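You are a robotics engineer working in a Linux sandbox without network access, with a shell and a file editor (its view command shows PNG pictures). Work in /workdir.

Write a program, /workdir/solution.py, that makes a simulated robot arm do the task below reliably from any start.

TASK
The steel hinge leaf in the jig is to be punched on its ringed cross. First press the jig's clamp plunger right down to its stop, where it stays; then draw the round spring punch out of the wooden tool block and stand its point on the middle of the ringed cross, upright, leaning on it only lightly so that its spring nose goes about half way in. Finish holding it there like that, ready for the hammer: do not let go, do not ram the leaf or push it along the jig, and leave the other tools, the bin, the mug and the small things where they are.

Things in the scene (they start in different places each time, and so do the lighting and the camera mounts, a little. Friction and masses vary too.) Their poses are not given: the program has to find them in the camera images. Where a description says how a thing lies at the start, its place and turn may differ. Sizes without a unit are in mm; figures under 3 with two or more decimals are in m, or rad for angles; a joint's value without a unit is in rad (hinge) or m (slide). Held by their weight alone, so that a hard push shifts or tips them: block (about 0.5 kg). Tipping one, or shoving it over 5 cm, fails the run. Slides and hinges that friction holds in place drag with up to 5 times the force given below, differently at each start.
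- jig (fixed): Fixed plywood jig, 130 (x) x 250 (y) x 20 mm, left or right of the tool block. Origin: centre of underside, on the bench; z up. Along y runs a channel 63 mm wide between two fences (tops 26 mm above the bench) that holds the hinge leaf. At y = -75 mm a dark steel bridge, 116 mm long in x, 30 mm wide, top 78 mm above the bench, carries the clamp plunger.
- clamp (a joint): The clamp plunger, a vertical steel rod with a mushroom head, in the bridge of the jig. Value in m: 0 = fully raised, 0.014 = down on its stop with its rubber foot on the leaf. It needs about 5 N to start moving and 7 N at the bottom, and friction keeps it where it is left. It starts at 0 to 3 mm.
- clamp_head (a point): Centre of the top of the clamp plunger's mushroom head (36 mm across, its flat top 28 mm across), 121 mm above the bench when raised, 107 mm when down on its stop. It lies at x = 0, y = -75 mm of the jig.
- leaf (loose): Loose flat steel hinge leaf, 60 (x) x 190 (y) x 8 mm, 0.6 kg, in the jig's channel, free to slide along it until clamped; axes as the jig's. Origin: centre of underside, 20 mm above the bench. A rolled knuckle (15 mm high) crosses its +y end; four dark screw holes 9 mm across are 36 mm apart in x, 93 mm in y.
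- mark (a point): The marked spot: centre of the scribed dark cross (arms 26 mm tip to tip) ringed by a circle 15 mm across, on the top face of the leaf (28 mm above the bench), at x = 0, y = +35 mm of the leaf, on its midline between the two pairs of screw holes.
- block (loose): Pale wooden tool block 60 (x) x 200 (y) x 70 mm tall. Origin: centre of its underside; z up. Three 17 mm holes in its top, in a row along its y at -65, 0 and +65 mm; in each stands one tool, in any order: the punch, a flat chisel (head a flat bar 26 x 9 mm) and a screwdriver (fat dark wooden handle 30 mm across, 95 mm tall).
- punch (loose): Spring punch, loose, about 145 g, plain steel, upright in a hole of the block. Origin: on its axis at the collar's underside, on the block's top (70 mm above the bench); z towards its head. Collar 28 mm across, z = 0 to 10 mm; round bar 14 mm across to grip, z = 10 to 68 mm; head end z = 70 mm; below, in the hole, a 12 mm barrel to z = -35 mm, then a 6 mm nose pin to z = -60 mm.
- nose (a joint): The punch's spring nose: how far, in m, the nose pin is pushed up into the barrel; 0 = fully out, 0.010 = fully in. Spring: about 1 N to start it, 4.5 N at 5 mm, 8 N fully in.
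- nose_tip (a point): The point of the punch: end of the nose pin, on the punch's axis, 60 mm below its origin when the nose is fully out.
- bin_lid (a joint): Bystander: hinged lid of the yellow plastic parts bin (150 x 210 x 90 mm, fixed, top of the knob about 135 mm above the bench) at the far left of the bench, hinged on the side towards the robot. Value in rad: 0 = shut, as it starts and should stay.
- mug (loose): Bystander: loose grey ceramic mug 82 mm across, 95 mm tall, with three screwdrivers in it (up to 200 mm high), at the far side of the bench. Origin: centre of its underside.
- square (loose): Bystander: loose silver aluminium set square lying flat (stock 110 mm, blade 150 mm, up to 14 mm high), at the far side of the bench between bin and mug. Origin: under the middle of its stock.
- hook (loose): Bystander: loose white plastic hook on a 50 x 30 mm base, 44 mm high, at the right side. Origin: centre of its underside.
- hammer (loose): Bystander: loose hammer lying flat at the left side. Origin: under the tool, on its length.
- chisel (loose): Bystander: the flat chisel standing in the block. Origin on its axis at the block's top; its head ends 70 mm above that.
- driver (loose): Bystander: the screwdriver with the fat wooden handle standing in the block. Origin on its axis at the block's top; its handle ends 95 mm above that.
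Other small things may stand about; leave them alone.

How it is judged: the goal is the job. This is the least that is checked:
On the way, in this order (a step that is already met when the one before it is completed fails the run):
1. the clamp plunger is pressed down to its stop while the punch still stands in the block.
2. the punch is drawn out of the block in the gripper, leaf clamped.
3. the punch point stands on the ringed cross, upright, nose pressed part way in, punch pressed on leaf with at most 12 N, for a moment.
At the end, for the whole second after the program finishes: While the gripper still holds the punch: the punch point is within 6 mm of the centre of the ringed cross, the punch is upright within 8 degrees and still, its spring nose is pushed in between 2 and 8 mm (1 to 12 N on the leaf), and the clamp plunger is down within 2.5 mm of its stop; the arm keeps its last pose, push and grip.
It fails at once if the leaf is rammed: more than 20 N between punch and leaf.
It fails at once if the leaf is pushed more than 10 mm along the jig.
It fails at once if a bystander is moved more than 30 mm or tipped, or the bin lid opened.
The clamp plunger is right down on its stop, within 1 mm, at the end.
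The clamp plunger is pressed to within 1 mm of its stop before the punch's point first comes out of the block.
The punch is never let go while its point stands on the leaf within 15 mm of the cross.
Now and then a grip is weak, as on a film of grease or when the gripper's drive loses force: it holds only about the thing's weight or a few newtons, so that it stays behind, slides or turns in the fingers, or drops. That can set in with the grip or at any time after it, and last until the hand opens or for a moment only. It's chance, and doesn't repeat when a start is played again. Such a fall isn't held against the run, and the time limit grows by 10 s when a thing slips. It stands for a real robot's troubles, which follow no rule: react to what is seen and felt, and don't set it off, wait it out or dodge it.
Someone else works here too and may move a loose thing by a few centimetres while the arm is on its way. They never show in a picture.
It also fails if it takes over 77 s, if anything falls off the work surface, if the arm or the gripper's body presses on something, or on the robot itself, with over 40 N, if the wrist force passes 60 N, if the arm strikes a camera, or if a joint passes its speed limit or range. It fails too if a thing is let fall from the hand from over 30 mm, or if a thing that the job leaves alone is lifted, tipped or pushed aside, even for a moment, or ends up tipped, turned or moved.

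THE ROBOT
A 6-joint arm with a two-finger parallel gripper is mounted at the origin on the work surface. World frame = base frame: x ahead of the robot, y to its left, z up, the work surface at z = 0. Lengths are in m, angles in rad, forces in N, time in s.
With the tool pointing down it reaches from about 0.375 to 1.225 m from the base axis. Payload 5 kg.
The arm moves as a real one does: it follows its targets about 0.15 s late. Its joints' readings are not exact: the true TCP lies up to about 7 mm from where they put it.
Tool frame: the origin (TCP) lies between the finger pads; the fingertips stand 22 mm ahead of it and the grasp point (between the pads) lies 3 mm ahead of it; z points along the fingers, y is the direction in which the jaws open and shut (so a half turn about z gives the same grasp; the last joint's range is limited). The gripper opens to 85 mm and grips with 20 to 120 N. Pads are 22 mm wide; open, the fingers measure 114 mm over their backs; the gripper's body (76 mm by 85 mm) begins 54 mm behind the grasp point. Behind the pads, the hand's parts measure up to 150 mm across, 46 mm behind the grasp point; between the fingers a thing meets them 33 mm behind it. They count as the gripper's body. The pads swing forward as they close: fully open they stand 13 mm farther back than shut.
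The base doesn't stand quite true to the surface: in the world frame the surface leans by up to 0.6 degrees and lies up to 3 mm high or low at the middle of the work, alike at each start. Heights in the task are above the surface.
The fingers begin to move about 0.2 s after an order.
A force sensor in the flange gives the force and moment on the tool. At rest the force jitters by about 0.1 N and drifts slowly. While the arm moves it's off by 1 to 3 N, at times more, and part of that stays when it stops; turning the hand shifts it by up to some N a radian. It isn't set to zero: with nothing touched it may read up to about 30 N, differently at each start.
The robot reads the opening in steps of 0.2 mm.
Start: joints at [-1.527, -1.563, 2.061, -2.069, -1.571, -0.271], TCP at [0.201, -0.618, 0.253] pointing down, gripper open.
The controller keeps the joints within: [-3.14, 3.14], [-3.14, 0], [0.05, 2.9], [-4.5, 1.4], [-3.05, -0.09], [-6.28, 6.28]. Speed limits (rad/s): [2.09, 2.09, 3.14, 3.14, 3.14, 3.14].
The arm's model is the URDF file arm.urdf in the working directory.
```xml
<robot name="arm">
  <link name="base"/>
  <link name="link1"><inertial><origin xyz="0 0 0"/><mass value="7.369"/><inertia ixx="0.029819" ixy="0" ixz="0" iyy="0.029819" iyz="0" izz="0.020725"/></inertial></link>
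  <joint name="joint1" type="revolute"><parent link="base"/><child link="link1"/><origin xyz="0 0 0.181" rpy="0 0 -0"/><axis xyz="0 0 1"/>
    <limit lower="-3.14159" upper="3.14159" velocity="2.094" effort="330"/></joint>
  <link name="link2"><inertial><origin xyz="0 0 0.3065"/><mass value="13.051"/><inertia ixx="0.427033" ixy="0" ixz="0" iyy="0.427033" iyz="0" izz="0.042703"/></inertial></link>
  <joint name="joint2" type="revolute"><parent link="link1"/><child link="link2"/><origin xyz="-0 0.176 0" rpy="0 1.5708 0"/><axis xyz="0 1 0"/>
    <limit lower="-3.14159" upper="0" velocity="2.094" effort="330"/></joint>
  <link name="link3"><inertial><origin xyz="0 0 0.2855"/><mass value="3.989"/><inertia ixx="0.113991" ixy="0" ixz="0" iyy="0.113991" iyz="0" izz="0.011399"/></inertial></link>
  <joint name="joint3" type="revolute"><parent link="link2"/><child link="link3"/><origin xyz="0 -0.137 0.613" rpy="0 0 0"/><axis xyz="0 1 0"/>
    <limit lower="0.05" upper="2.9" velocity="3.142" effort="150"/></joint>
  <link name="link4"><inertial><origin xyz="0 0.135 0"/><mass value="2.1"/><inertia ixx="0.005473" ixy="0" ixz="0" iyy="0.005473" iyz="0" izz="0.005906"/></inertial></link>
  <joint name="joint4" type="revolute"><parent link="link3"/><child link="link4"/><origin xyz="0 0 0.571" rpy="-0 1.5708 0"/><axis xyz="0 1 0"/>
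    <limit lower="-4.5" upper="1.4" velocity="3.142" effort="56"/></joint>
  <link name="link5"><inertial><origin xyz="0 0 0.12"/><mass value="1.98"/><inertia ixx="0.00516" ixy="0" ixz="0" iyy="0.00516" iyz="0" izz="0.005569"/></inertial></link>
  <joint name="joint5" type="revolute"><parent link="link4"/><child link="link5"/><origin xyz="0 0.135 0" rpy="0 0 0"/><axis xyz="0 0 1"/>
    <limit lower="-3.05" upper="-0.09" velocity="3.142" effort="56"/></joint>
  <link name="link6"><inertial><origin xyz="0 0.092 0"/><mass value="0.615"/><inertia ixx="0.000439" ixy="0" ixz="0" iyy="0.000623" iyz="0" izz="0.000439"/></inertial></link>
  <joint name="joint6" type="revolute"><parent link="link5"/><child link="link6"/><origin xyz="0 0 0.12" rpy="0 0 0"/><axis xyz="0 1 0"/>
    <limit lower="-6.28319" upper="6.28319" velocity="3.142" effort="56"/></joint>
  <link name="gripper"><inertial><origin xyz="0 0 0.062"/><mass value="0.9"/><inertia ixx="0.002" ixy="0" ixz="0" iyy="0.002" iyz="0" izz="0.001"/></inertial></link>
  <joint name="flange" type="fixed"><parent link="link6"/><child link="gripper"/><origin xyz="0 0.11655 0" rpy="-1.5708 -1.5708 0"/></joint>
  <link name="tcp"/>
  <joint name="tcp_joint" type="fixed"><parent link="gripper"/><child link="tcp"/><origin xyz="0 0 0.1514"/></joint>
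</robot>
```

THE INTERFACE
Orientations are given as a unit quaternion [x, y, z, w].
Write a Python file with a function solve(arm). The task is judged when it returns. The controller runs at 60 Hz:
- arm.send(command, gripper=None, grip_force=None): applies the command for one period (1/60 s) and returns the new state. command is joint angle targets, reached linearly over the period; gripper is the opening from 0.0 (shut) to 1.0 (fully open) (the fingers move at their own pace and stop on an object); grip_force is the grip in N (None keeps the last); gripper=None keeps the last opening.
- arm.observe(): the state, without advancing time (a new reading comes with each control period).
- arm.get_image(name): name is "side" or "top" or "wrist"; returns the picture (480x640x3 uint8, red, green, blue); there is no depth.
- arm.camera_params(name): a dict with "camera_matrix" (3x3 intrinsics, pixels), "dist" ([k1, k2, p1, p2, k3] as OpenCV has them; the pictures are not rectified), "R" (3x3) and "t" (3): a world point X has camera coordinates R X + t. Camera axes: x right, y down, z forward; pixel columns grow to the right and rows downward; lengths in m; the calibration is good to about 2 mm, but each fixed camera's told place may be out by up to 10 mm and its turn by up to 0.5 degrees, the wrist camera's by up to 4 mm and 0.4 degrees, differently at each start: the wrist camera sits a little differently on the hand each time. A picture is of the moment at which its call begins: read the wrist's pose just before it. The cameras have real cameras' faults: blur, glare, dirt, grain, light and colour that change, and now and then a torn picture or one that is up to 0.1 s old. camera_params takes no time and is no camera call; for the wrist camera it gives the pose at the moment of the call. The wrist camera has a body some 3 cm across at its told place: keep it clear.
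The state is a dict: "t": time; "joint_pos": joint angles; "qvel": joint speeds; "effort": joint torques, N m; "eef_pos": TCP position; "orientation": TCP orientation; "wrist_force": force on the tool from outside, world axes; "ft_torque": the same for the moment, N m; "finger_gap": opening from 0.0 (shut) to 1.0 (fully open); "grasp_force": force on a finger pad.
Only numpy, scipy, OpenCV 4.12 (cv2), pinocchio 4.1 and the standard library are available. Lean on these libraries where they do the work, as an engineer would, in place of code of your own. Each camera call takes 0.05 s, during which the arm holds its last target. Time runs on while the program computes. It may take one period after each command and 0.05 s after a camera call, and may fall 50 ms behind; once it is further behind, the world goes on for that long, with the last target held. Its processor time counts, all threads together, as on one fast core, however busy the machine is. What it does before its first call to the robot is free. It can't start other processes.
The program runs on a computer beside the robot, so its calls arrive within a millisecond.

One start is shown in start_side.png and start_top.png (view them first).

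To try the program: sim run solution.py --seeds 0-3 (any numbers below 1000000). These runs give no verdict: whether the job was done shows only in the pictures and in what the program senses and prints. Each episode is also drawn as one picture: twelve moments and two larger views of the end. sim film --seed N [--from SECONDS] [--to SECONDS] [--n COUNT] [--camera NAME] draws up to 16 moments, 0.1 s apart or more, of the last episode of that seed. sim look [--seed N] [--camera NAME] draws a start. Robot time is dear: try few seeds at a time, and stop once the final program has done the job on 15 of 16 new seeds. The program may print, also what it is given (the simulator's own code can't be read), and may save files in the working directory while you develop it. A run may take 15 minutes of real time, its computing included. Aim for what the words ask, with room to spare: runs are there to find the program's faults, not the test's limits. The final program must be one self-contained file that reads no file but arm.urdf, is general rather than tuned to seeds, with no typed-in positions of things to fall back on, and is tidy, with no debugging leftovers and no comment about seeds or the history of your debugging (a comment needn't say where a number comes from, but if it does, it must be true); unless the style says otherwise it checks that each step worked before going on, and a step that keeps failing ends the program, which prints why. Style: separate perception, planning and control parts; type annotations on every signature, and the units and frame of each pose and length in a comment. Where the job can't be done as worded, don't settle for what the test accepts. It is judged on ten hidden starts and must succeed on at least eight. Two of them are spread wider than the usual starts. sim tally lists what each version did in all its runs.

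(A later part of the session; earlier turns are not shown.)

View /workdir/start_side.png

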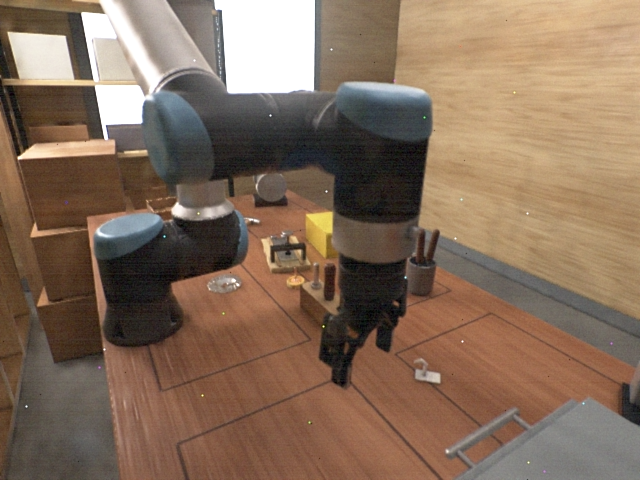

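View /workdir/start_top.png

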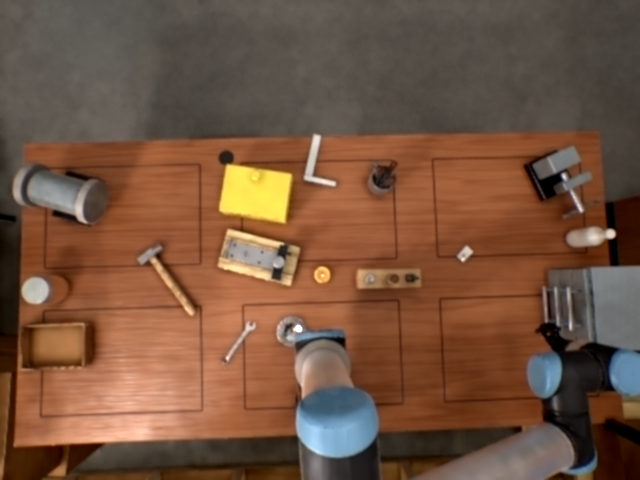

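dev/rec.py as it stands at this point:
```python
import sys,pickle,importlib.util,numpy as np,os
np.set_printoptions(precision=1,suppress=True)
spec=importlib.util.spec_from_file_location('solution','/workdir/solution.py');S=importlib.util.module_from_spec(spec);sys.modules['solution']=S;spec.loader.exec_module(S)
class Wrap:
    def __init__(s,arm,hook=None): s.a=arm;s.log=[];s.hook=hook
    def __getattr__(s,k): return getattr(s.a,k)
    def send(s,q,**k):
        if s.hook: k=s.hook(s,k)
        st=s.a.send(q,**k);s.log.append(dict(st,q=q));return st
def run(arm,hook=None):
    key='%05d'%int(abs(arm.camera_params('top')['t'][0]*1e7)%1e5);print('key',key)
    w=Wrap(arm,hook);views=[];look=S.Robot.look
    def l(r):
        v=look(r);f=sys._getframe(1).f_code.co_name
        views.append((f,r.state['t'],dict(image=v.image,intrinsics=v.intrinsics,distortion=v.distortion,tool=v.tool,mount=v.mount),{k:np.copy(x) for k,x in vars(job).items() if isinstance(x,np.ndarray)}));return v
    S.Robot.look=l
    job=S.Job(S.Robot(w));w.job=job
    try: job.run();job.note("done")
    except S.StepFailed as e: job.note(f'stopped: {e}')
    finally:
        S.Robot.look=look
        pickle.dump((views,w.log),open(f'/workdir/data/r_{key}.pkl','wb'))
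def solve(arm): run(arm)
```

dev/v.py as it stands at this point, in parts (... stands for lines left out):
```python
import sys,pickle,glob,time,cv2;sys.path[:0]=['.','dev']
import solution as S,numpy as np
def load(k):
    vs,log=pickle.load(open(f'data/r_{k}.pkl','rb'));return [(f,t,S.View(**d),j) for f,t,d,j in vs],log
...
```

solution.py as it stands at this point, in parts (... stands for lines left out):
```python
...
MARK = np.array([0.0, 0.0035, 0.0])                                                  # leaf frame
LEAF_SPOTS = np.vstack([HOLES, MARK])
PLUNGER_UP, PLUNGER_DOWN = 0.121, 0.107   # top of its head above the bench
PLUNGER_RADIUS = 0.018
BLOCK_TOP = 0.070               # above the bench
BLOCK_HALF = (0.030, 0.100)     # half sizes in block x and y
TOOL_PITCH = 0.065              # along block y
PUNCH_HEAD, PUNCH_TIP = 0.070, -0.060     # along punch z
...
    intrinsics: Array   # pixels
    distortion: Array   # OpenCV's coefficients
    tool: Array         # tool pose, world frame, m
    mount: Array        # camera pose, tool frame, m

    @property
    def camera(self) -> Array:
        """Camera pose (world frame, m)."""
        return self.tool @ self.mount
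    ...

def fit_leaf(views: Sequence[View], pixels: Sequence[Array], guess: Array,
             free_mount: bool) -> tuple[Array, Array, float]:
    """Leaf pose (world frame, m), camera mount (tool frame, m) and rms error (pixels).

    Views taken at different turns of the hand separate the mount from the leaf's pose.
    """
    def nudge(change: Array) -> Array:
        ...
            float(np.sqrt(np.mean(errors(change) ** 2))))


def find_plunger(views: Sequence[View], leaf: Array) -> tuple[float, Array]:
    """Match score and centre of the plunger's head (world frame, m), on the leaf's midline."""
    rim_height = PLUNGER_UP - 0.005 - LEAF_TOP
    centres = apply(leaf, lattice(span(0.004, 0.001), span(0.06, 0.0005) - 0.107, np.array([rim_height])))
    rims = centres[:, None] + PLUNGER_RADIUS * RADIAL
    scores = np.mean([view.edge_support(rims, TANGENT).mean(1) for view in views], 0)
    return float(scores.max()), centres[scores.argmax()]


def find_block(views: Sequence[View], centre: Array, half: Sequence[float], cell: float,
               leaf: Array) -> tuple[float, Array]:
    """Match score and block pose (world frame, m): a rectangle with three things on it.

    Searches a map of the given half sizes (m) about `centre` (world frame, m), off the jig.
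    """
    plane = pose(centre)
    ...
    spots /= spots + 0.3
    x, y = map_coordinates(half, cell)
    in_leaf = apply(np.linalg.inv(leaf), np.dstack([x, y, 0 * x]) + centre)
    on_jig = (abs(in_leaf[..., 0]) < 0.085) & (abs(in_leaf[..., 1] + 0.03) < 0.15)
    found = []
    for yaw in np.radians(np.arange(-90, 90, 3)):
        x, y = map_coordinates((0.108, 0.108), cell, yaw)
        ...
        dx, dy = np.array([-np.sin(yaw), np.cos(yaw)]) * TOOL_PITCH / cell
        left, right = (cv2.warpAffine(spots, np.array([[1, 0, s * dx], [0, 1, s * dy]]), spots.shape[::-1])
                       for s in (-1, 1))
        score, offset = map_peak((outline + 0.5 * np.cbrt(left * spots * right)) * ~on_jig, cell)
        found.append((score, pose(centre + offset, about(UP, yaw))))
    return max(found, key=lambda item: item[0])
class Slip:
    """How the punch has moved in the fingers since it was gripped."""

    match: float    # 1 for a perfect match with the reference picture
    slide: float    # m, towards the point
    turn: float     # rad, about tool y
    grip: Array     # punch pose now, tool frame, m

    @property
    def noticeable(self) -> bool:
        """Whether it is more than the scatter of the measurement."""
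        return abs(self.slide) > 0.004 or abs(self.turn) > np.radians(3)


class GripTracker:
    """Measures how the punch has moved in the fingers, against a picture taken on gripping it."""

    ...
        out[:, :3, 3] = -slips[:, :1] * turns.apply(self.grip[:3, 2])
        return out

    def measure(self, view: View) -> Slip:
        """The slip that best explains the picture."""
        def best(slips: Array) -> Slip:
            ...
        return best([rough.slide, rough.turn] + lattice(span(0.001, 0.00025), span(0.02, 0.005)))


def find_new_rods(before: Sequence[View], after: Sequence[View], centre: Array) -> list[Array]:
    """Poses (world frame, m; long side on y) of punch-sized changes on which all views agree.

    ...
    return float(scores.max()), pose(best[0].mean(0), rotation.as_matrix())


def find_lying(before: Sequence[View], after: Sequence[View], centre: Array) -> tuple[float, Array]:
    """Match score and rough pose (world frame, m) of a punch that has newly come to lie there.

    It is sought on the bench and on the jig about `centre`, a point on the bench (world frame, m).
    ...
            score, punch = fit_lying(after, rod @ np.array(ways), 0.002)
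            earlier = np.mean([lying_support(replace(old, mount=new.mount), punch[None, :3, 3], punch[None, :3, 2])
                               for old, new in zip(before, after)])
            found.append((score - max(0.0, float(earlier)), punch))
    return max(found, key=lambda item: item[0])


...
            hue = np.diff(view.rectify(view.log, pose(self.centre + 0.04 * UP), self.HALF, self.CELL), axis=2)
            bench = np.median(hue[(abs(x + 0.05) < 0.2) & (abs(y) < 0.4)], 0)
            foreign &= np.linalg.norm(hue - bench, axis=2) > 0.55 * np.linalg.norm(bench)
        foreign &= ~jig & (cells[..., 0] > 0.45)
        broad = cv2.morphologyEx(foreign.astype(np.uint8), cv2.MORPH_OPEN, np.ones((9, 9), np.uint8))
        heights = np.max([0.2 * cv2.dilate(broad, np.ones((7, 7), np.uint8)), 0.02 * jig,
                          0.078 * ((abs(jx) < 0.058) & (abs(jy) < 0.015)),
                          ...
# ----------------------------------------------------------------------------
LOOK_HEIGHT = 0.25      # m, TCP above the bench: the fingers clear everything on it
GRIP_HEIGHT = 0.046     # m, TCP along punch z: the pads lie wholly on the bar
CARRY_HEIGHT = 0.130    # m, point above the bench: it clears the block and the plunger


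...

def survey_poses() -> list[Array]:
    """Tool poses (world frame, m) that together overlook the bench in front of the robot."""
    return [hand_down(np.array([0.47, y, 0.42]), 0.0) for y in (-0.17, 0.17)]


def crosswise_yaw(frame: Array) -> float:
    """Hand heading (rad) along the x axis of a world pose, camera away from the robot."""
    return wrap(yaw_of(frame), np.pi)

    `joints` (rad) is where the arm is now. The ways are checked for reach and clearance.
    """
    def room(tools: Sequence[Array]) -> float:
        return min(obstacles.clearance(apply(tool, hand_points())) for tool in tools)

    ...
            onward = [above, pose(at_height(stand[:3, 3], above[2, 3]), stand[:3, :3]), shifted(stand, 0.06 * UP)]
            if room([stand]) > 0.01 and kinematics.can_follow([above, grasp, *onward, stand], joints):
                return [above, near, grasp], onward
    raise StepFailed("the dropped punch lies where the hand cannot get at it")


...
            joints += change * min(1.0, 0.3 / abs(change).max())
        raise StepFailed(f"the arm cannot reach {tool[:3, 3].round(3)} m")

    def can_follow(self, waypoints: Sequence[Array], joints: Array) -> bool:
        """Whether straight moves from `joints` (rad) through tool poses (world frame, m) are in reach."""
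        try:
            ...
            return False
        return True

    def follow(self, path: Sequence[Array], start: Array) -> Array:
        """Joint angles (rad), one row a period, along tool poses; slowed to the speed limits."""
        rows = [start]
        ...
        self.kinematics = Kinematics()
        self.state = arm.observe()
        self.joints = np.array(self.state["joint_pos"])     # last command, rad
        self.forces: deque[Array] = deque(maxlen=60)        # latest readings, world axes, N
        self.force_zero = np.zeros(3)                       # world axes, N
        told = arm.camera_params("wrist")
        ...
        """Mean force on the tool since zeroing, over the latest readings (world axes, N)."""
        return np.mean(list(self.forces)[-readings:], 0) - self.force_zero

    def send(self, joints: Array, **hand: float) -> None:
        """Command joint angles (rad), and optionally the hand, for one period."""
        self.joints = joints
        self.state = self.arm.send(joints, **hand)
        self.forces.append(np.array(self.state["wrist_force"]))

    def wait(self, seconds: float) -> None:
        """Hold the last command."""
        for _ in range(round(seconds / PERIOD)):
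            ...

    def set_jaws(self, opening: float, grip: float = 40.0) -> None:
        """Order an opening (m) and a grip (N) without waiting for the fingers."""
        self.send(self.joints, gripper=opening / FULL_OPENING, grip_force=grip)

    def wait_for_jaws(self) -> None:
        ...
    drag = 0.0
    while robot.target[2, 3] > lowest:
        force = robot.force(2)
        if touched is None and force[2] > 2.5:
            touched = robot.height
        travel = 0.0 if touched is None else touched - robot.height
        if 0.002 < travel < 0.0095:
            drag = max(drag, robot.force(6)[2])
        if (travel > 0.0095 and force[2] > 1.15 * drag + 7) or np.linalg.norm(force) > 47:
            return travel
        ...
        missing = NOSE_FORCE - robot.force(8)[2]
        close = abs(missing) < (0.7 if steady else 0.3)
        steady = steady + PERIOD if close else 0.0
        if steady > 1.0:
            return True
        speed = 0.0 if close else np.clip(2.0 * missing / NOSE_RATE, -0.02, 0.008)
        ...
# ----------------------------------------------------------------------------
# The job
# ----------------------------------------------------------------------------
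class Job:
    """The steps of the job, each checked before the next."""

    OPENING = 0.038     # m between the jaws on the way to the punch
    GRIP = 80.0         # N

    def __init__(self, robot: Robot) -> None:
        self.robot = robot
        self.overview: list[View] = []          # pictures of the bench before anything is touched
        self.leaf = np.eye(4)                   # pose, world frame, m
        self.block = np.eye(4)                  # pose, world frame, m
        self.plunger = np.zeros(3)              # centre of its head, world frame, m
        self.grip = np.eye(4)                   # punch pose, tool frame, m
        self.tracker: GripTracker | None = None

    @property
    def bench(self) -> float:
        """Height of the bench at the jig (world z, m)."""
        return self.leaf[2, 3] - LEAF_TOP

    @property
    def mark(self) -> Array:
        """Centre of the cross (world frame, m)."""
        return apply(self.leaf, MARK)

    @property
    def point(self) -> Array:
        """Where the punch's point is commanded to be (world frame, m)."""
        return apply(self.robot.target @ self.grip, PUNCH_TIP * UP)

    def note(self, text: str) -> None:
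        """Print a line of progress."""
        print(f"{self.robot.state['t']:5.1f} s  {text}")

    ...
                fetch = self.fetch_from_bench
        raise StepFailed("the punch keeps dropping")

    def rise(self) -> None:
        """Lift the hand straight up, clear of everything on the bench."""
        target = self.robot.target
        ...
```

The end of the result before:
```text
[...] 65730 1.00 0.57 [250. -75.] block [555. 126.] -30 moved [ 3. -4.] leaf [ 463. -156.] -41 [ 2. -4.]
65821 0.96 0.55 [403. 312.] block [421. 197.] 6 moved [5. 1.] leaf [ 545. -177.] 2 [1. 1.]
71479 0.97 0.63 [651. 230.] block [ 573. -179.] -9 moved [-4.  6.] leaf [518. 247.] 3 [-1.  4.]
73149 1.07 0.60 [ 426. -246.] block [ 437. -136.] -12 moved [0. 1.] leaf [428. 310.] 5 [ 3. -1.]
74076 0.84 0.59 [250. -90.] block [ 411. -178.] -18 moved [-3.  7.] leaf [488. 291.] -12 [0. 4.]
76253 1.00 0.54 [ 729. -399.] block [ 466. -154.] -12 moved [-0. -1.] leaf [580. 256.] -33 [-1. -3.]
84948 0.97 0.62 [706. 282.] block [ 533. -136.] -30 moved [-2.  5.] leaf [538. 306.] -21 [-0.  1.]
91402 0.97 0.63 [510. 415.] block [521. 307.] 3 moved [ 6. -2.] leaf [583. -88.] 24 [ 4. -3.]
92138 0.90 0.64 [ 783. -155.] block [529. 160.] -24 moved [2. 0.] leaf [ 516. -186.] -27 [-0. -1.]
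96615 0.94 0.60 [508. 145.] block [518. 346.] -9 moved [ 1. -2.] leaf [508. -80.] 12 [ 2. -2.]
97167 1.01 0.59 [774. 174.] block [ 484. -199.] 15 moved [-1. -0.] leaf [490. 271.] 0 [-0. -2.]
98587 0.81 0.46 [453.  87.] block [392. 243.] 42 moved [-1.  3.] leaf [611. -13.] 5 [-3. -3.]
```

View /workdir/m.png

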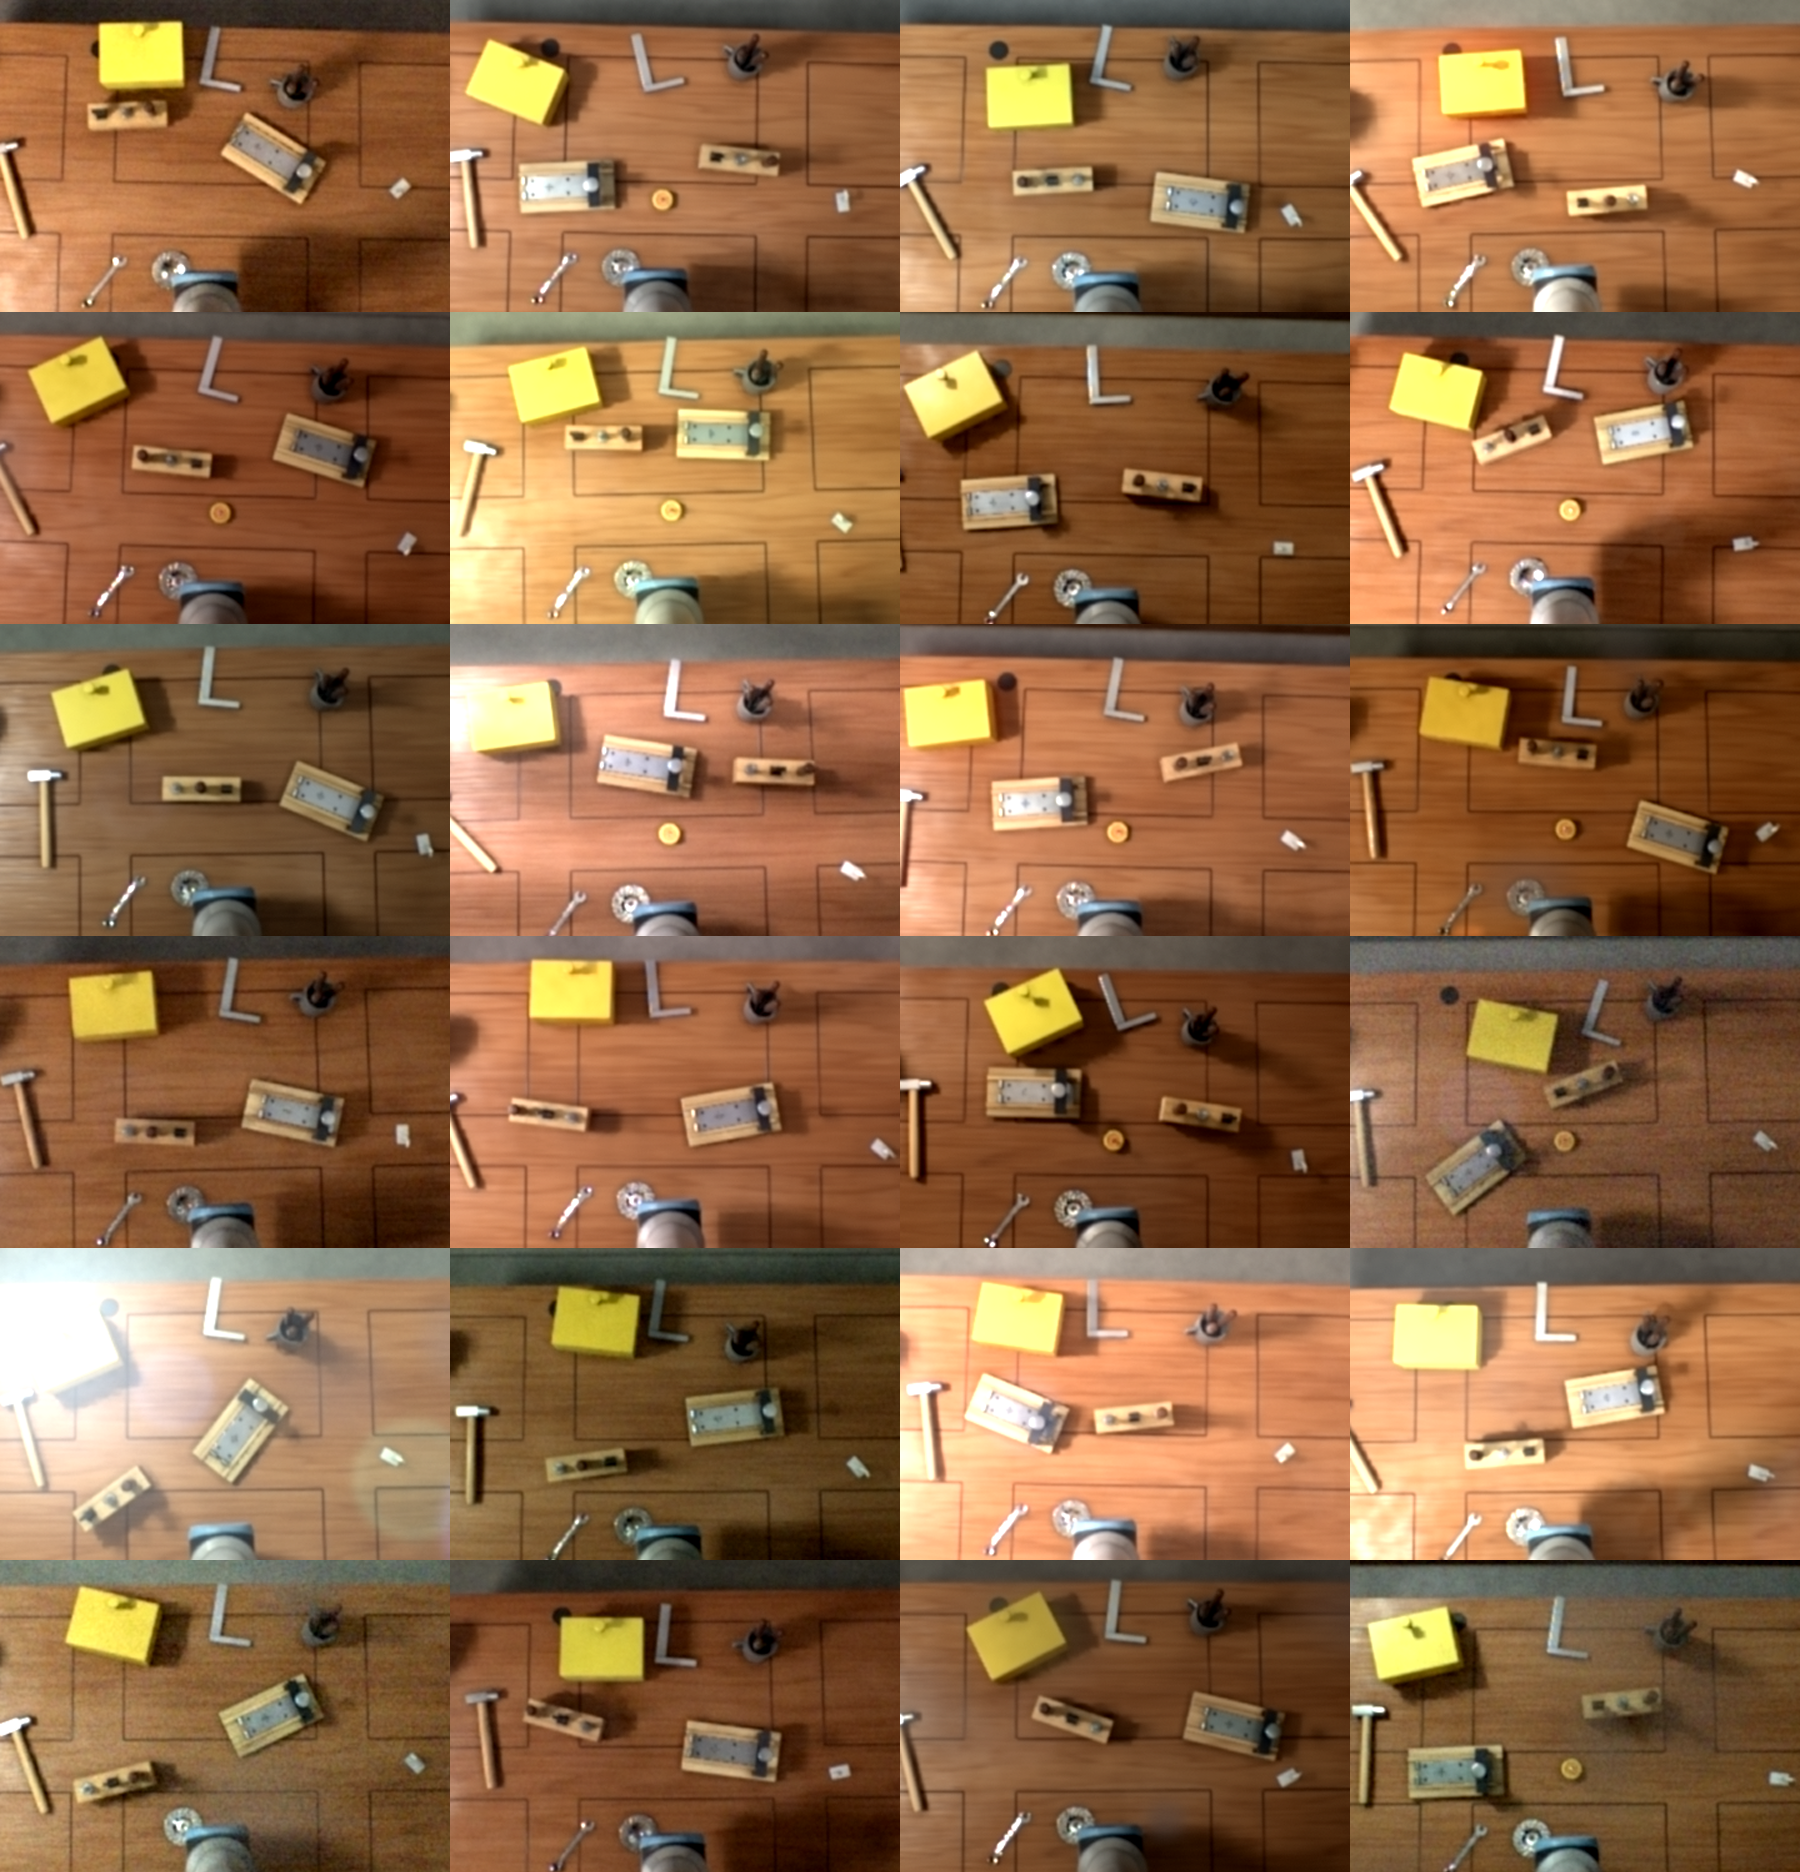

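```bash
cd /workdir; python - <<'E'
s=open('solution.py').read()
def rep(a,b):
    global s
    assert a in s,a
    s=s.replace(a,b,1)
def cut(a,b,new):
    global s
    i=s.index(a);j=s.index(b,i);s=s[:i]+new+s[j:]
rep("PLUNGER_RADIUS = 0.018\n","PLUNGER_RADIUS = 0.018\nPLUNGER_Y = -0.1065             # along leaf y, when the leaf is in the middle of the jig\n")
rep("span(0.06, 0.0005) - 0.107, np.array([rim_height])))","PLUNGER_Y + span(0.06, 0.0005), np.array([rim_height])))")
rep('''               leaf: Array) -> tuple[float, Array]:
    """Match score and block pose (world frame, m): a rectangle with three things on it.

    Searches a map of the given half sizes (m) about `centre` (world frame, m), off the jig.
''','''               leaf: Array, rejected: Sequence[Array] = ()) -> tuple[float, Array]:
    """Match score and block pose (world frame, m): a rectangle with three things on it.

    Searches a map of the given half sizes (m) about `centre`, away from the jig that holds
    `leaf` and from the `rejected` points (all world frame, m).
''')
rep('''    on_jig = (abs(in_leaf[..., 0]) < 0.085) & (abs(in_leaf[..., 1] + 0.03) < 0.15)
''','''    allowed = (abs(in_leaf[..., 0]) > 0.085) | (abs(in_leaf[..., 1] + 0.03) > 0.15)
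    for point in rejected:
        allowed &= np.hypot(x + centre[0] - point[0], y + centre[1] - point[1]) > 0.08
''')
rep("* ~on_jig, cell)","* allowed, cell)")
cut("    @property\n    def noticeable","class GripTracker","\n")
s=s.replace("tool frame, m\n\n\n\nclass GripTracker","tool frame, m\n\n\nclass GripTracker")
rep("    match: float    # 1 for a perfect match with the reference picture\n","")
cut("    def measure(self, view: View) -> Slip:","def find_new_rods",'''    def measure(self, view: View) -> Slip | None:
        """The slip that best explains the picture, or None if the picture is too unclear."""
        def best(slips: Array) -> tuple[float, Array]:
            world = (view.tool @ self.motions(slips)).astype(np.float32)
            scores = np.zeros(len(slips))
            for patch, pattern in zip(self.patches, self.patterns):
                points = patch.astype(np.float32) @ world[:, :3, :3].transpose(0, 2, 1) + world[:, None, :3, 3]
                seen = view.sample(view.texture, points).reshape(len(slips), -1)
                scores += 0.5 * seen @ pattern / (np.linalg.norm(seen, axis=1) * np.linalg.norm(pattern) + 1e-6)
            choice = np.argmax(scores - 0.2 * abs(slips[:, 1]))
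            return float(scores[choice]), slips[choice]

        _, rough = best(lattice(np.arange(-0.012, 0.042, 0.001), span(0.4, 0.02)))
        match, slip = best(rough + lattice(span(0.001, 0.00025), span(0.02, 0.005)))
        if match < 0.4:
            return None
        slip = slip * (abs(slip) > [0.003, np.radians(2)])      # less is the measurement's scatter
        return Slip(slip[0], slip[1], self.motions(slip[None])[0] @ self.grip)


''')
rep("        foreign &= ~jig & (cells[..., 0] > 0.45)\n","        foreign &= ~jig & (cells[..., 0] > 0.4)     # nearer than this the hand is in the pictures\n")
rep("CARRY_HEIGHT = 0.130    # m, point above the bench: it clears the block and the plunger","CARRY_HEIGHT = 0.145    # m, point above the bench: it clears the plunger even after a slide\nDRAW = CARRY_HEIGHT - BLOCK_TOP - PUNCH_TIP     # m, from standing in the block to being carried")
rep("np.array([0.47, y, 0.42])","np.array([0.44, y, 0.45])")
rep('''def crosswise_yaw''','''def look_pose(point: Array, yaw: float) -> Array:
    """Tool pose over a point (world frame, m) at heading `yaw` (rad), kept off the arm's base."""
    outwards = max(1.0, 0.36 / np.hypot(point[0], point[1]))
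    return hand_down(at_height(outwards * point, LOOK_HEIGHT), yaw)


def crosswise_yaw''')
# wrist clearance
cut("    def room(tools","    raise StepFailed(\"the dropped punch lies",'''    def room(tool: Array) -> float:
        return obstacles.clearance(apply(tool, hand_points()))

    def feasible(waypoints: Sequence[Array]) -> bool:
        rows = kinematics.trace(waypoints, joints)
        return bool(rows) and all(obstacles.clearance(kinematics.wrist_underside(row)) > 0.04 for row in rows)

    for tilt, along in lattice(np.radians([45, 35, 25, 15]), np.array([0.04, 0.03, 0.052])):
        grasp = lying_grasp(punch, tilt, along)
        above = pose(at_height(grasp[:3, 3], LOOK_HEIGHT + 0.06), grasp[:3, :3])
        if room(grasp) < 0.002 or not feasible([above, grasp]):
            continue
        grip = np.linalg.inv(grasp) @ punch
        upright = holding_pose(mark, grip, grasp)
        stands = [(turn, holding_pose(mark, grip, pose(rotation=about(UP, turn)) @ upright))
                  for turn in np.radians(np.arange(-165, 166, 15))]
        for _, stand in sorted(stands, key=lambda item: 0.005 * abs(item[0]) - min(room(item[1]), 0.04)):
            onward = [above, pose(at_height(stand[:3, 3], above[2, 3]), stand[:3, :3]), shifted(stand, 0.06 * UP)]
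            if room(stand) > 0.015 and feasible([*onward, stand]):
                return [above, shifted(grasp, 0.045 * UP), grasp], onward
''')
cut("    def can_follow","    def follow(self",'''    def trace(self, waypoints: Sequence[Array], joints: Array) -> list[Array]:
        """Joint angles (rad) sampled along straight moves through tool poses (world frame, m).

        Empty if the way is out of reach, folds the arm up or nears the wrist's singularity.
        """
        rows = []
        for goal in waypoints:
            for tool in blend(self.forward(joints), goal, np.linspace(0.1, 1.0, 10)):
                try:
                    joints = self.inverse(tool, joints)
                except StepFailed:
                    return []
                if joints[2] > 2.7 or abs(np.sin(joints[4])) < 0.3:
                    return []
                rows.append(joints)
        return rows

    def wrist_underside(self, joints: Array) -> Array:
        """Points (world frame, m) beneath the three wrist housings at the joint angles (rad)."""
        self.forward(joints)
        centres = np.array([self.data.oMi[index].translation for index in (4, 5, 6)])
        return (centres[:, None] + lattice(span(0.06, 0.03), span(0.06, 0.03), np.array([-0.08]))).reshape(-1, 3)

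    def follow(self'''[:-len("    def follow(self")])
# robot hand orders
rep("        self.forces: deque","        self.opening, self.grip_force = FULL_OPENING, 40.0  # orders to the hand: m, N\n        self.forces: deque")
cut("    def send(self, joints","    def wait(self",'''    def send(self, joints: Array) -> None:
        """Command joint angles (rad) for one period, with the standing orders to the hand."""
        self.joints = joints
        self.state = self.arm.send(joints, gripper=self.opening / FULL_OPENING, grip_force=self.grip_force)
        self.forces.append(np.array(self.state["wrist_force"]))

''')
rep("        self.send(self.joints, gripper=opening / FULL_OPENING, grip_force=grip)","        self.opening, self.grip_force = opening, grip")
rep('''        if touched is None and force[2] > 2.5:
            touched = robot.height
''','''        if touched is None and force[2] > 2.5:
            touched = robot.height
        elif touched is not None and robot.force(2)[2] < 1.0:
            touched = None
'''.replace("robot.force(2)[2]","force[2]"))
rep("if steady > 1.0:","if steady > 0.5:")
cut("class Job:","    def note(self",'''class Job:
    """The steps of the job, each checked before the next."""

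    OPENING = 0.038                 # m between the jaws on the way to the punch
    GRIP, MAX_GRIP = 80.0, 120.0    # N
    PUNCH_LIKENESS = 0.25           # least `Standing.likeness` that is taken for the punch

    def __init__(self, robot: Robot) -> None:
        self.robot = robot
        self.overview: list[View] = []          # pictures of the bench before anything is touched
        self.leaf = np.eye(4)                   # pose, world frame, m
        self.block = np.eye(4)                  # pose, world frame, m
        self.plunger = np.zeros(3)              # centre of its head, world frame, m
        self.grip = np.eye(4)                   # punch pose, tool frame, m
        self.tracker: GripTracker | None = None

    @property
    def bench(self) -> float:
        """Height of the bench at the jig (world z, m)."""
        return self.leaf[2, 3] - LEAF_TOP

    @property
    def mark(self) -> Array:
        """Centre of the cross (world frame, m)."""
        return apply(self.leaf, MARK)

    @property
    def point(self) -> Array:
        """Where the punch's point is commanded to be (world frame, m)."""
        return apply(self.robot.target @ self.grip, PUNCH_TIP * UP)

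''')
cut("    def rise(self","def solve",'''    # -- the hand ------------------------------------------------------------

    def rise(self) -> None:
        """Lift the hand straight up, clear of everything on the bench."""
        target = self.robot.target
        self.robot.move(shifted(target, max(0.0, LOOK_HEIGHT - target[2, 3]) * UP), 0.25)

    def holding(self) -> bool:
        """Whether the jaws stand apart as on the punch's bar; the fingers flex by some mm."""
        return 0.004 < self.robot.gap < 0.017

    def firm(self) -> bool:
        """Whether the pads press on the punch about as hard as they should."""
        return self.holding() and self.robot.state["grasp_force"] > 0.8 * self.GRIP

    def keep_hold(self) -> bool:
        """Squeeze harder if the grip has gone weak; returns whether the punch is still there."""
        if self.holding() and not self.firm() and self.robot.grip_force < self.MAX_GRIP:
            self.note("the grip has gone weak: squeezing harder")
            self.robot.set_jaws(0.0, self.MAX_GRIP)
        return self.holding()

    def close_jaws(self) -> bool:
        """Grip the punch where it rests, anew if the grip feels weak; True if it is held."""
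        for attempt in range(3):
            if attempt:
                self.note("the grip feels weak: gripping anew")
                self.open_jaws()
            self.robot.set_jaws(0.0, self.GRIP)
            self.robot.wait_for_jaws()
            self.robot.wait(0.3)
            if self.firm() or not self.holding():
                break
        return self.holding()

    def open_jaws(self) -> None:
        """Let go."""
        self.robot.set_jaws(self.OPENING)
        self.robot.wait_for_jaws()

    def carry(self, tool: Array, speed: float) -> None:
        """Take the punch along to a tool pose (world frame, m) at up to `speed` (m/s)."""
        if not self.robot.move(tool, speed, lambda: not self.keep_hold()):
            raise PunchLost

    def slipped(self, view: View) -> bool:
        """Update the punch's pose in the hand from a picture; True if it is not as gripped."""
        slip = self.tracker.measure(view) if self.tracker and self.holding() else None
        if slip is None:
            return False
        self.grip = slip.grip
        if slip.slide or slip.turn:
            self.note(f"the punch has slid {1e3 * slip.slide:.0f} mm and turned {np.degrees(slip.turn):.0f} deg")
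        return bool(slip.slide or slip.turn)

    # -- finding and clamping the leaf ----------------------------------------

    def survey(self) -> None:
        """Find the leaf and the block roughly, from high above."""
        self.robot.set_jaws(0.0)
        for ahead in (0.0, -0.06, 0.08):
            self.overview, found = [], []
            for tool in survey_poses():
                self.robot.move(shifted(tool, np.array([ahead, 0.0, 0.0])), 0.55)
                view = self.robot.look()
                self.overview.append(view)
                below = pose([view.camera[0, 3], 1.3 * tool[1, 3], LEAF_TOP])
                found.append(find_leaf(view, below, 0.32, np.radians(np.arange(-90, 90, 4)), 0.002))
            leaf_score, self.leaf = max(found, key=lambda item: item[0])
            block_score = self.spot_block([])
            self.note(f"survey: leaf match {leaf_score:.2f}, block match {block_score:.2f}")
            if leaf_score > 0.62 and block_score > 0.55:
                return
        raise StepFailed("the leaf or the block is not to be seen")

    def spot_block(self, rejected: Sequence[Array]) -> float:
        """Place the block from the overview, away from `rejected` points (world frame, m); returns the match."""
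        centre = at_height(np.mean([view.camera[:3, 3] for view in self.overview], 0), BLOCK_TOP)
        score, self.block = find_block(self.overview, centre, (0.33, 0.55), 0.003, self.leaf, rejected)
        return score

    def inspect_jig(self) -> None:
        """Measure the leaf, the plunger and the camera's mount."""
        for shift, turn in ((-0.01, np.pi / 2), (0.02, -np.pi / 2), (-0.04, np.pi / 2)):    # m along leaf y, rad
            spot = apply(self.leaf, np.array([0.0, shift, 0.0]))
            views = []
            for yaw in crosswise_yaw(self.leaf) + np.array([turn, 0.0]):
                self.robot.move(look_pose(spot, yaw))
                views.append(self.robot.look())
            matches = [find_leaf(view, self.leaf, 0.05, np.radians(span(6, 2)), 0.001) for view in views]
            _, leaf = max(matches, key=lambda item: item[0])
            pixels = [leaf_pixels(view, leaf) for view in views]
            if min(np.isfinite(seen[:, 0]).sum() for seen in pixels) < 3:
                self.note("jig: too little of the leaf's pattern shows")
                continue
            leaf, mount, error = fit_leaf(views, pixels, leaf, free_mount=True)
            score, head = find_plunger(replace(views[-1], mount=mount), leaf)
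            self.note(f"jig: fit error {error:.2f} px, plunger match {score:.2f}")
            if error < 0.5 and score > 0.4:
                self.leaf, self.plunger, self.robot.mount = leaf, head, mount
                return
        raise StepFailed("the leaf and the plunger could not be measured")

    def press_clamp(self) -> None:
        """Press the plunger to its stop with the shut fingers."""
        robot = self.robot
        stop = self.bench + PLUNGER_DOWN + FINGERTIP
        ready = hand_down(at_height(self.plunger, self.bench + PLUNGER_UP + FINGERTIP + 0.011),
                          crosswise_yaw(self.leaf))
        robot.move(pose(at_height(self.plunger, LOOK_HEIGHT), ready[:3, :3]))
        robot.move(ready, 0.15)
        travel = 0.0
        for _ in range(3):
            robot.zero_force()
            travel += press_to_stop(robot, stop - 0.009)
            excess, push = robot.height - stop, robot.force(1)[2]
            robot.halt()
            robot.move(ready, 0.1)
            self.note(f"clamp: travelled {1e3 * travel:.1f} mm, stopped by {push:.0f} N, "
                      f"{1e3 * excess:+.1f} mm from the expected height")
            if travel > 0.0102 and abs(excess) < 0.008:
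                break
        else:
            raise StepFailed("the clamp plunger does not go down to its stop")
        # Pictures cannot tell the leaf's height from the camera's place along the hand; touch can.
        self.leaf = shifted(self.leaf, excess * UP)
        robot.mount = shifted(robot.mount, -excess * UP)

    # -- fetching the punch ----------------------------------------------------

    def fetch_from_block(self) -> None:
        """Draw the punch out of the block and carry it to above the cross."""
        draws, misses, rejected = 0, 0, []
        while draws < 4 and len(rejected) < 2:
            self.rise()
            origin = self.find_punch(misses)
            if origin is not None:
                draws, misses = draws + 1, 0
                if self.draw_punch(origin, fussy=draws < 3):
                    # Stop short of the cross, so that the punch does not hide the leaf's holes.
                    goal = self.mark - 0.035 * self.robot.target[:3, 0]
                    for corner in carry_route(self.block, self.point, goal):
                        self.carry(holding_pose(corner, self.grip, self.robot.target), 0.3)
                    return
                continue
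            misses += 1
            if self.tracker is not None and misses == 2:    # it was gripped and is gone
                raise PunchLost
            if misses == 3:                                 # this may not be the block
                misses = 0
                rejected.append(self.block[:3, 3])
                self.spot_block(rejected)
        raise StepFailed("the punch could not be found in the block or drawn out of it")

    def find_punch(self, viewpoint: int) -> Array | None:
        """Bring the hand over the punch; returns its origin (world frame, m) if it is there.

        Each `viewpoint` (0 to 2) sees the block from another side, in case of glare or dirt.
        """
        robot = self.robot
        robot.set_jaws(self.OPENING)
        centre = at_height(self.block[:3, 3], self.bench + BLOCK_TOP)
        stand_off = np.array([[-0.02, 0.0, 0.0], [-0.07, 0.05, 0.0], [-0.11, -0.05, 0.0]])[viewpoint]
        yaw = crosswise_yaw(self.block)
        robot.move(shifted(look_pose(centre + about(UP, yaw) @ stand_off, yaw), 0.02 * UP))
        first = robot.look()
        score, block = find_block([first], centre, (0.19, 0.19), 0.002, self.leaf)
        best, second, _ = tools = sorted((fit_standing([first], apply(block, np.array([0.0, y, 0.0])), 0.006)
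                                          for y in (-TOOL_PITCH, 0.0, TOOL_PITCH)), key=lambda tool: -tool.likeness)
        self.note(f"block match {score:.2f}, tools' likeness to the punch "
                  + ", ".join(f"{tool.likeness:.2f}" for tool in tools))
        if score < 0.7:
            return None
        self.block = block
        if best.likeness < max(self.PUNCH_LIKENESS, second.likeness + 0.1):
            return None
        robot.move(hand_down(at_height(best.origin, LOOK_HEIGHT), grasp_yaw(block)))
        robot.move(hand_down(best.origin + 0.125 * UP, grasp_yaw(block)), 0.2)
        close = robot.look()
        again = fit_standing([close], best.origin, 0.008)
        if again.likeness < self.PUNCH_LIKENESS or np.linalg.norm(again.origin - best.origin) > 0.006:
            self.note("the punch is not where it was seen")
            return None
        # The two pictures give its height about as well as the jig's height does: take the mean.
        height = (fit_standing([first, close], again.origin, 0.003, 0.008).origin[2] + centre[2]) / 2
        return fit_standing([close], at_height(again.origin, height), 0.003).origin

    def draw_punch(self, origin: Array, fussy: bool) -> bool:
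        """Grip the punch at `origin` (world frame, m) and lift it; True if it came along.

        If `fussy`, a punch that slips or is held weakly is stood back in its hole.
        """
        robot = self.robot
        grasp = hand_down(origin + GRIP_HEIGHT * UP, grasp_yaw(self.block))
        robot.move(shifted(grasp, 0.055 * UP), 0.1)
        robot.zero_force()
        if robot.move_until_touch(grasp, 0.04, 6.0):
            self.note("the hand touched something on its way down")
            return False
        between = fit_standing([robot.look()], origin, 0.008)
        if between.roundness < 0.2 or np.linalg.norm(between.origin - origin) > 0.004:
            self.note("the punch is not midway between the fingers")
            return False
        if self.close_jaws():
            self.grip = np.linalg.inv(grasp) @ pose(origin)
            self.tracker = GripTracker(robot.look(), self.grip)
            for lift in (0.03, DRAW):
                robot.move(shifted(grasp, lift * UP), 0.12, lambda: not self.keep_hold())
                doubtful = self.slipped(robot.look()) or not self.firm()
                if not self.holding() or (doubtful and fussy):
                    break
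            else:
                self.note("punch drawn")
                return True
        self.note("the punch is not held well")
        if self.holding() and not self.put_back(origin):
            self.note("it does not go back into its hole: carrying on with it")
            self.carry(shifted(grasp, DRAW * UP), 0.12)
            return True
        self.open_jaws()
        return False

    def put_back(self, origin: Array) -> bool:
        """Lower the punch to its place `origin` (world frame, m); True if it is safe to let go."""
        robot = self.robot
        seat = origin + (PUNCH_TIP + 0.003) * UP
        start = min(self.point[2], origin[2] + 0.008)
        robot.move(holding_pose(at_height(seat, max(start, seat[2])), self.grip, robot.target), 0.08)
        robot.zero_force()
        robot.move_until_touch(holding_pose(seat, self.grip, robot.target), 0.02, 5.0)
        return not self.holding() or self.point[2] < seat[2] + 0.018

    def find_dropped(self) -> Array:
        """Pose (world frame, m) of the dropped punch."""
        robot = self.robot
        below = at_height(robot.target[:3, 3], self.bench)
        robot.set_jaws(0.0)
        self.rise()
        before = sorted(self.overview, key=lambda view: abs(view.tool[1, 3] - below[1]))
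        after = []
        for view in before:
            robot.move(view.tool, 0.55)
            after.append(robot.look())
        punch = find_lying(before, after, below)
        robot.set_jaws(0.028)
        yaw = wrap(np.arctan2(punch[1, 2], punch[0, 2]), np.pi)
        views = []
        for side in (-0.1, 0.1):
            robot.move(look_pose(punch[:3, 3] + about(UP, yaw) @ [-0.06, side, 0.0], yaw))
            views.append(robot.look())
        ways = [pose([0.0, 0.0, z], about([1, 0, 0], flip))
                for z, flip in lattice(span(0.02, 0.002), np.array([0.0, np.pi]))]
        score, punch = fit_lying(views, punch @ np.array(ways), 0.003)
        self.note(f"dropped punch: match {score:.2f}")
        if score < 0.35:
            raise StepFailed("the dropped punch is not to be found")
        return at_rest(punch, self.bench)

    def fetch_from_bench(self) -> None:
        """Pick up the dropped punch and bring it, upright, to above the cross."""
        robot = self.robot
        punch = self.find_dropped()
        obstacles = HeightMap(self.overview, self.leaf, self.plunger, self.block)
        (above, near, grasp), onward = plan_pickup(punch, self.mark, obstacles, robot.kinematics, robot.joints)
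        robot.move(above)
        robot.move(near, 0.2)
        robot.zero_force()
        if robot.move_until_touch(grasp, 0.02, 3.0):
            blocked = robot.height > grasp[2, 3] + 0.004
            robot.move(near if blocked else shifted(robot.target, 0.002 * UP), 0.05)
            if blocked:
                raise StepFailed("something is in the way of the dropped punch")
        robot.settle()
        if not self.close_jaws():
            self.open_jaws()
            raise PunchLost
        self.tracker, self.grip = None, centred(np.linalg.inv(robot.target) @ punch)
        for tool in onward:
            self.carry(tool, 0.25)

    # -- standing it on the cross ----------------------------------------------

    def relocate_leaf(self, view: View) -> None:
        """Update the leaf's pose from a picture, if enough of its pattern shows."""
        pixels = leaf_pixels(view, self.leaf)
        if np.isfinite(pixels[:, 0]).sum() >= 3:
            leaf, _, error = fit_leaf([view], [pixels], self.leaf, free_mount=False)
            if error < 0.5:
                self.note(f"cross: {1e3 * np.linalg.norm((leaf - self.leaf)[:2, 3]):.1f} mm from where it was seen")
                self.leaf = leaf
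                return
        self.note("cross: unclear in this picture, going by the earlier ones")

    def stand_punch(self) -> None:
        """Stand the point on the cross and lean on it until the nose is half way in."""
        robot = self.robot
        for _ in range(3):
            view = robot.look()
            self.slipped(view)
            self.relocate_leaf(view)
            aim = self.grip
            touch = holding_pose(self.mark, aim, robot.target)
            lowest = touch[2, 3] - 0.045
            self.carry(shifted(touch, max(0.045, self.point[2] - self.mark[2]) * UP), 0.12)
            self.carry(shifted(touch, 0.045 * UP), 0.12)
            robot.zero_force()
            if robot.move_until_touch(shifted(touch, 0.007 * UP), 0.03, 3.0):
                self.carry(shifted(robot.target, 0.01 * UP), 0.03)
            robot.zero_force()
            if lean(robot, lowest, self.keep_hold):
                self.slipped(robot.look())
                upright = aim[:3, 2] @ self.grip[:3, 2] > np.cos(np.radians(4))
                if upright and lean(robot, lowest, self.keep_hold):
                    self.note(f"leaning with {robot.force(20)[2]:.1f} N, "
                              f"{1e3 * (touch[2, 3] - robot.height):.1f} mm below the expected touch")
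                    return
            self.carry(shifted(touch, 0.06 * UP), 0.1)
        raise StepFailed("the punch does not stand steady on the cross")


''')
rep("def find_plunger(views: Sequence[View], leaf","def find_plunger(view: View, leaf")
rep("    scores = np.mean([view.edge_support(rims, TANGENT).mean(1) for view in views], 0)","    scores = view.edge_support(rims, TANGENT).mean(1)")
rep('''centre: Array) -> tuple[float, Array]:
    """Match score and rough pose''','''centre: Array) -> Array:
    """Rough pose''')
rep('''float(earlier)), punch))
    return max(found, key=lambda item: item[0])''','''float(earlier)), punch))
    return max(found, key=lambda item: item[0])[1]''')
rep('''        best, second, _ = tools = sorted((fit_standing([first], apply(block, np.array([0.0, y, 0.0])), 0.006)
                                          for y in (-TOOL_PITCH, 0.0, TOOL_PITCH)), key=lambda tool: -tool.likeness)
''','''        tools = [fit_standing([first], apply(block, np.array([0.0, y, 0.0])), 0.006)
                 for y in (-TOOL_PITCH, 0.0, TOOL_PITCH)]
        _, second, best = sorted(tools, key=lambda tool: tool.likeness)
''')
open('solution.py','w').write(s)
E
python -c "import solution"; awk 'length>120' solution.py; wc -l solution.py
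for s in 100 107 115 116 123 119; do sim run dev/rec.py --seeds $s > o_$s.txt & done; wait; cat o_1??.txt | grep -vE "printed|drawn,|run$" | cut -c1-170
```

```text
1310 solution.py
seed 100: ran (38.38 s, 1.22 s of it while the program computed)
  peaks (forces smoothed over 0.04 s; joint_speed as a share of its limit): {'wrist_N': 18.85, 'joint_speed': 0.58}
    key 67377
      3.9 s  survey: leaf match 0.90, block match 0.97
      8.3 s  jig: fit error 0.05 px, plunger match 0.67
     15.1 s  clamp: travelled 12.9 mm, stopped by 15 N, +1.6 mm from the expected height
     17.8 s  block match 1.09, tools' likeness to the punch 0.02, 0.42, 0.12
     27.1 s  punch drawn
     30.0 s  cross: 0.2 mm from where it was seen
     37.1 s  leaning with 4.3 N, 4.2 mm below the expected touch
     37.1 s  done
seed 107: ran (40.48 s, 1.06 s of it while the program computed)
  peaks (forces smoothed over 0.04 s; joint_speed as a share of its limit): {'wrist_N': 17.08, 'joint_speed': 0.66}
    key 65130
      3.8 s  survey: leaf match 0.88, block match 1.02
      8.4 s  jig: fit error 0.04 px, plunger match 0.81
     14.4 s  clamp: travelled 11.5 mm, stopped by 15 N, +4.0 mm from the expected height
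     17.1 s  block match 1.13, tools' likeness to the punch 0.11, -0.27, 0.49
     23.4 s  the grip feels weak: gripping anew
     24.8 s  the grip feels weak: gripping anew
     29.1 s  punch drawn
     32.3 s  cross: 0.3 mm from where it was seen
     39.2 s  leaning with 4.4 N, 2.8 mm below the expected touch
     39.2 s  done
seed 115: ran (38.58 s, 1.27 s of it while the program computed)
  peaks (forces smoothed over 0.04 s; joint_speed as a share of its limit): {'wrist_N': 19.93, 'joint_speed': 0.58}
    key 04836
      3.9 s  survey: leaf match 0.92, block match 0.98
      8.8 s  jig: fit error 0.03 px, plunger match 0.84
     15.3 s  clamp: travelled 14.1 mm, stopped by 15 N, +4.1 mm from the expected height
     17.6 s  block match 1.05, tools' likeness to the punch -0.17, 0.52, 0.06
     26.9 s  punch drawn
     30.0 s  cross: 0.5 mm from where it was seen
     37.3 s  leaning with 4.7 N, 5.6 mm below the expected touch
     37.3 s  done
seed 116: ran (39.17 s, 1.28 s of it while the program computed)
  peaks (forces smoothed over 0.04 s; joint_speed as a share of its limit): {'wrist_N': 19.15, 'joint_speed': 0.6}
    key 20399
      3.9 s  survey: leaf match 0.93, block match 0.91
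      8.8 s  jig: fit error 0.06 px, plunger match 0.74
     15.4 s  clamp: travelled 13.1 mm, stopped by 16 N, +2.9 mm from the expected height
     18.2 s  block match 0.99, tools' likeness to the punch -0.15, 0.50, 0.07
     27.7 s  punch drawn
     30.6 s  cross: 0.2 mm from where it was seen
     37.9 s  leaning with 4.4 N, 4.4 mm below the expected touch
     37.9 s  done
seed 119: ran (38.13 s, 1.27 s of it while the program computed)
  peaks (forces smoothed over 0.04 s; joint_speed as a share of its limit): {'wrist_N': 17.81, 'joint_speed': 0.67}
    key 79937
      3.8 s  survey: leaf match 0.93, block match 1.03
      8.4 s  jig: fit error 0.06 px, plunger match 0.77
     15.0 s  clamp: travelled 12.0 mm, stopped by 15 N, +1.1 mm from the expected height
     17.6 s  block match 1.10, tools' likeness to the punch 0.06, 0.53, -0.23
     27.1 s  punch drawn
     29.8 s  cross: 0.2 mm from where it was seen
     36.8 s  leaning with 4.6 N, 4.5 mm below the expected touch
     36.8 s  done
seed 123: ran (39.11 s, 1.04 s of it while the program computed)
  peaks (forces smoothed over 0.04 s; joint_speed as a share of its limit): {'wrist_N': 19.17, 'joint_speed': 0.58}
    key 28626
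      3.8 s  survey: leaf match 0.93, block match 0.96
      8.1 s  jig: fit error 0.06 px, plunger match 0.83
     15.0 s  clamp: travelled 12.7 mm, stopped by 14 N, +0.2 mm from the expected height
     17.6 s  block match 0.97, tools' likeness to the punch -0.12, 0.51, 0.04
     26.9 s  punch drawn
     30.4 s  cross: 0.5 mm from where it was seen
     37.8 s  leaning with 4.6 N, 6.9 mm below the expected touch
     37.8 s  done
```

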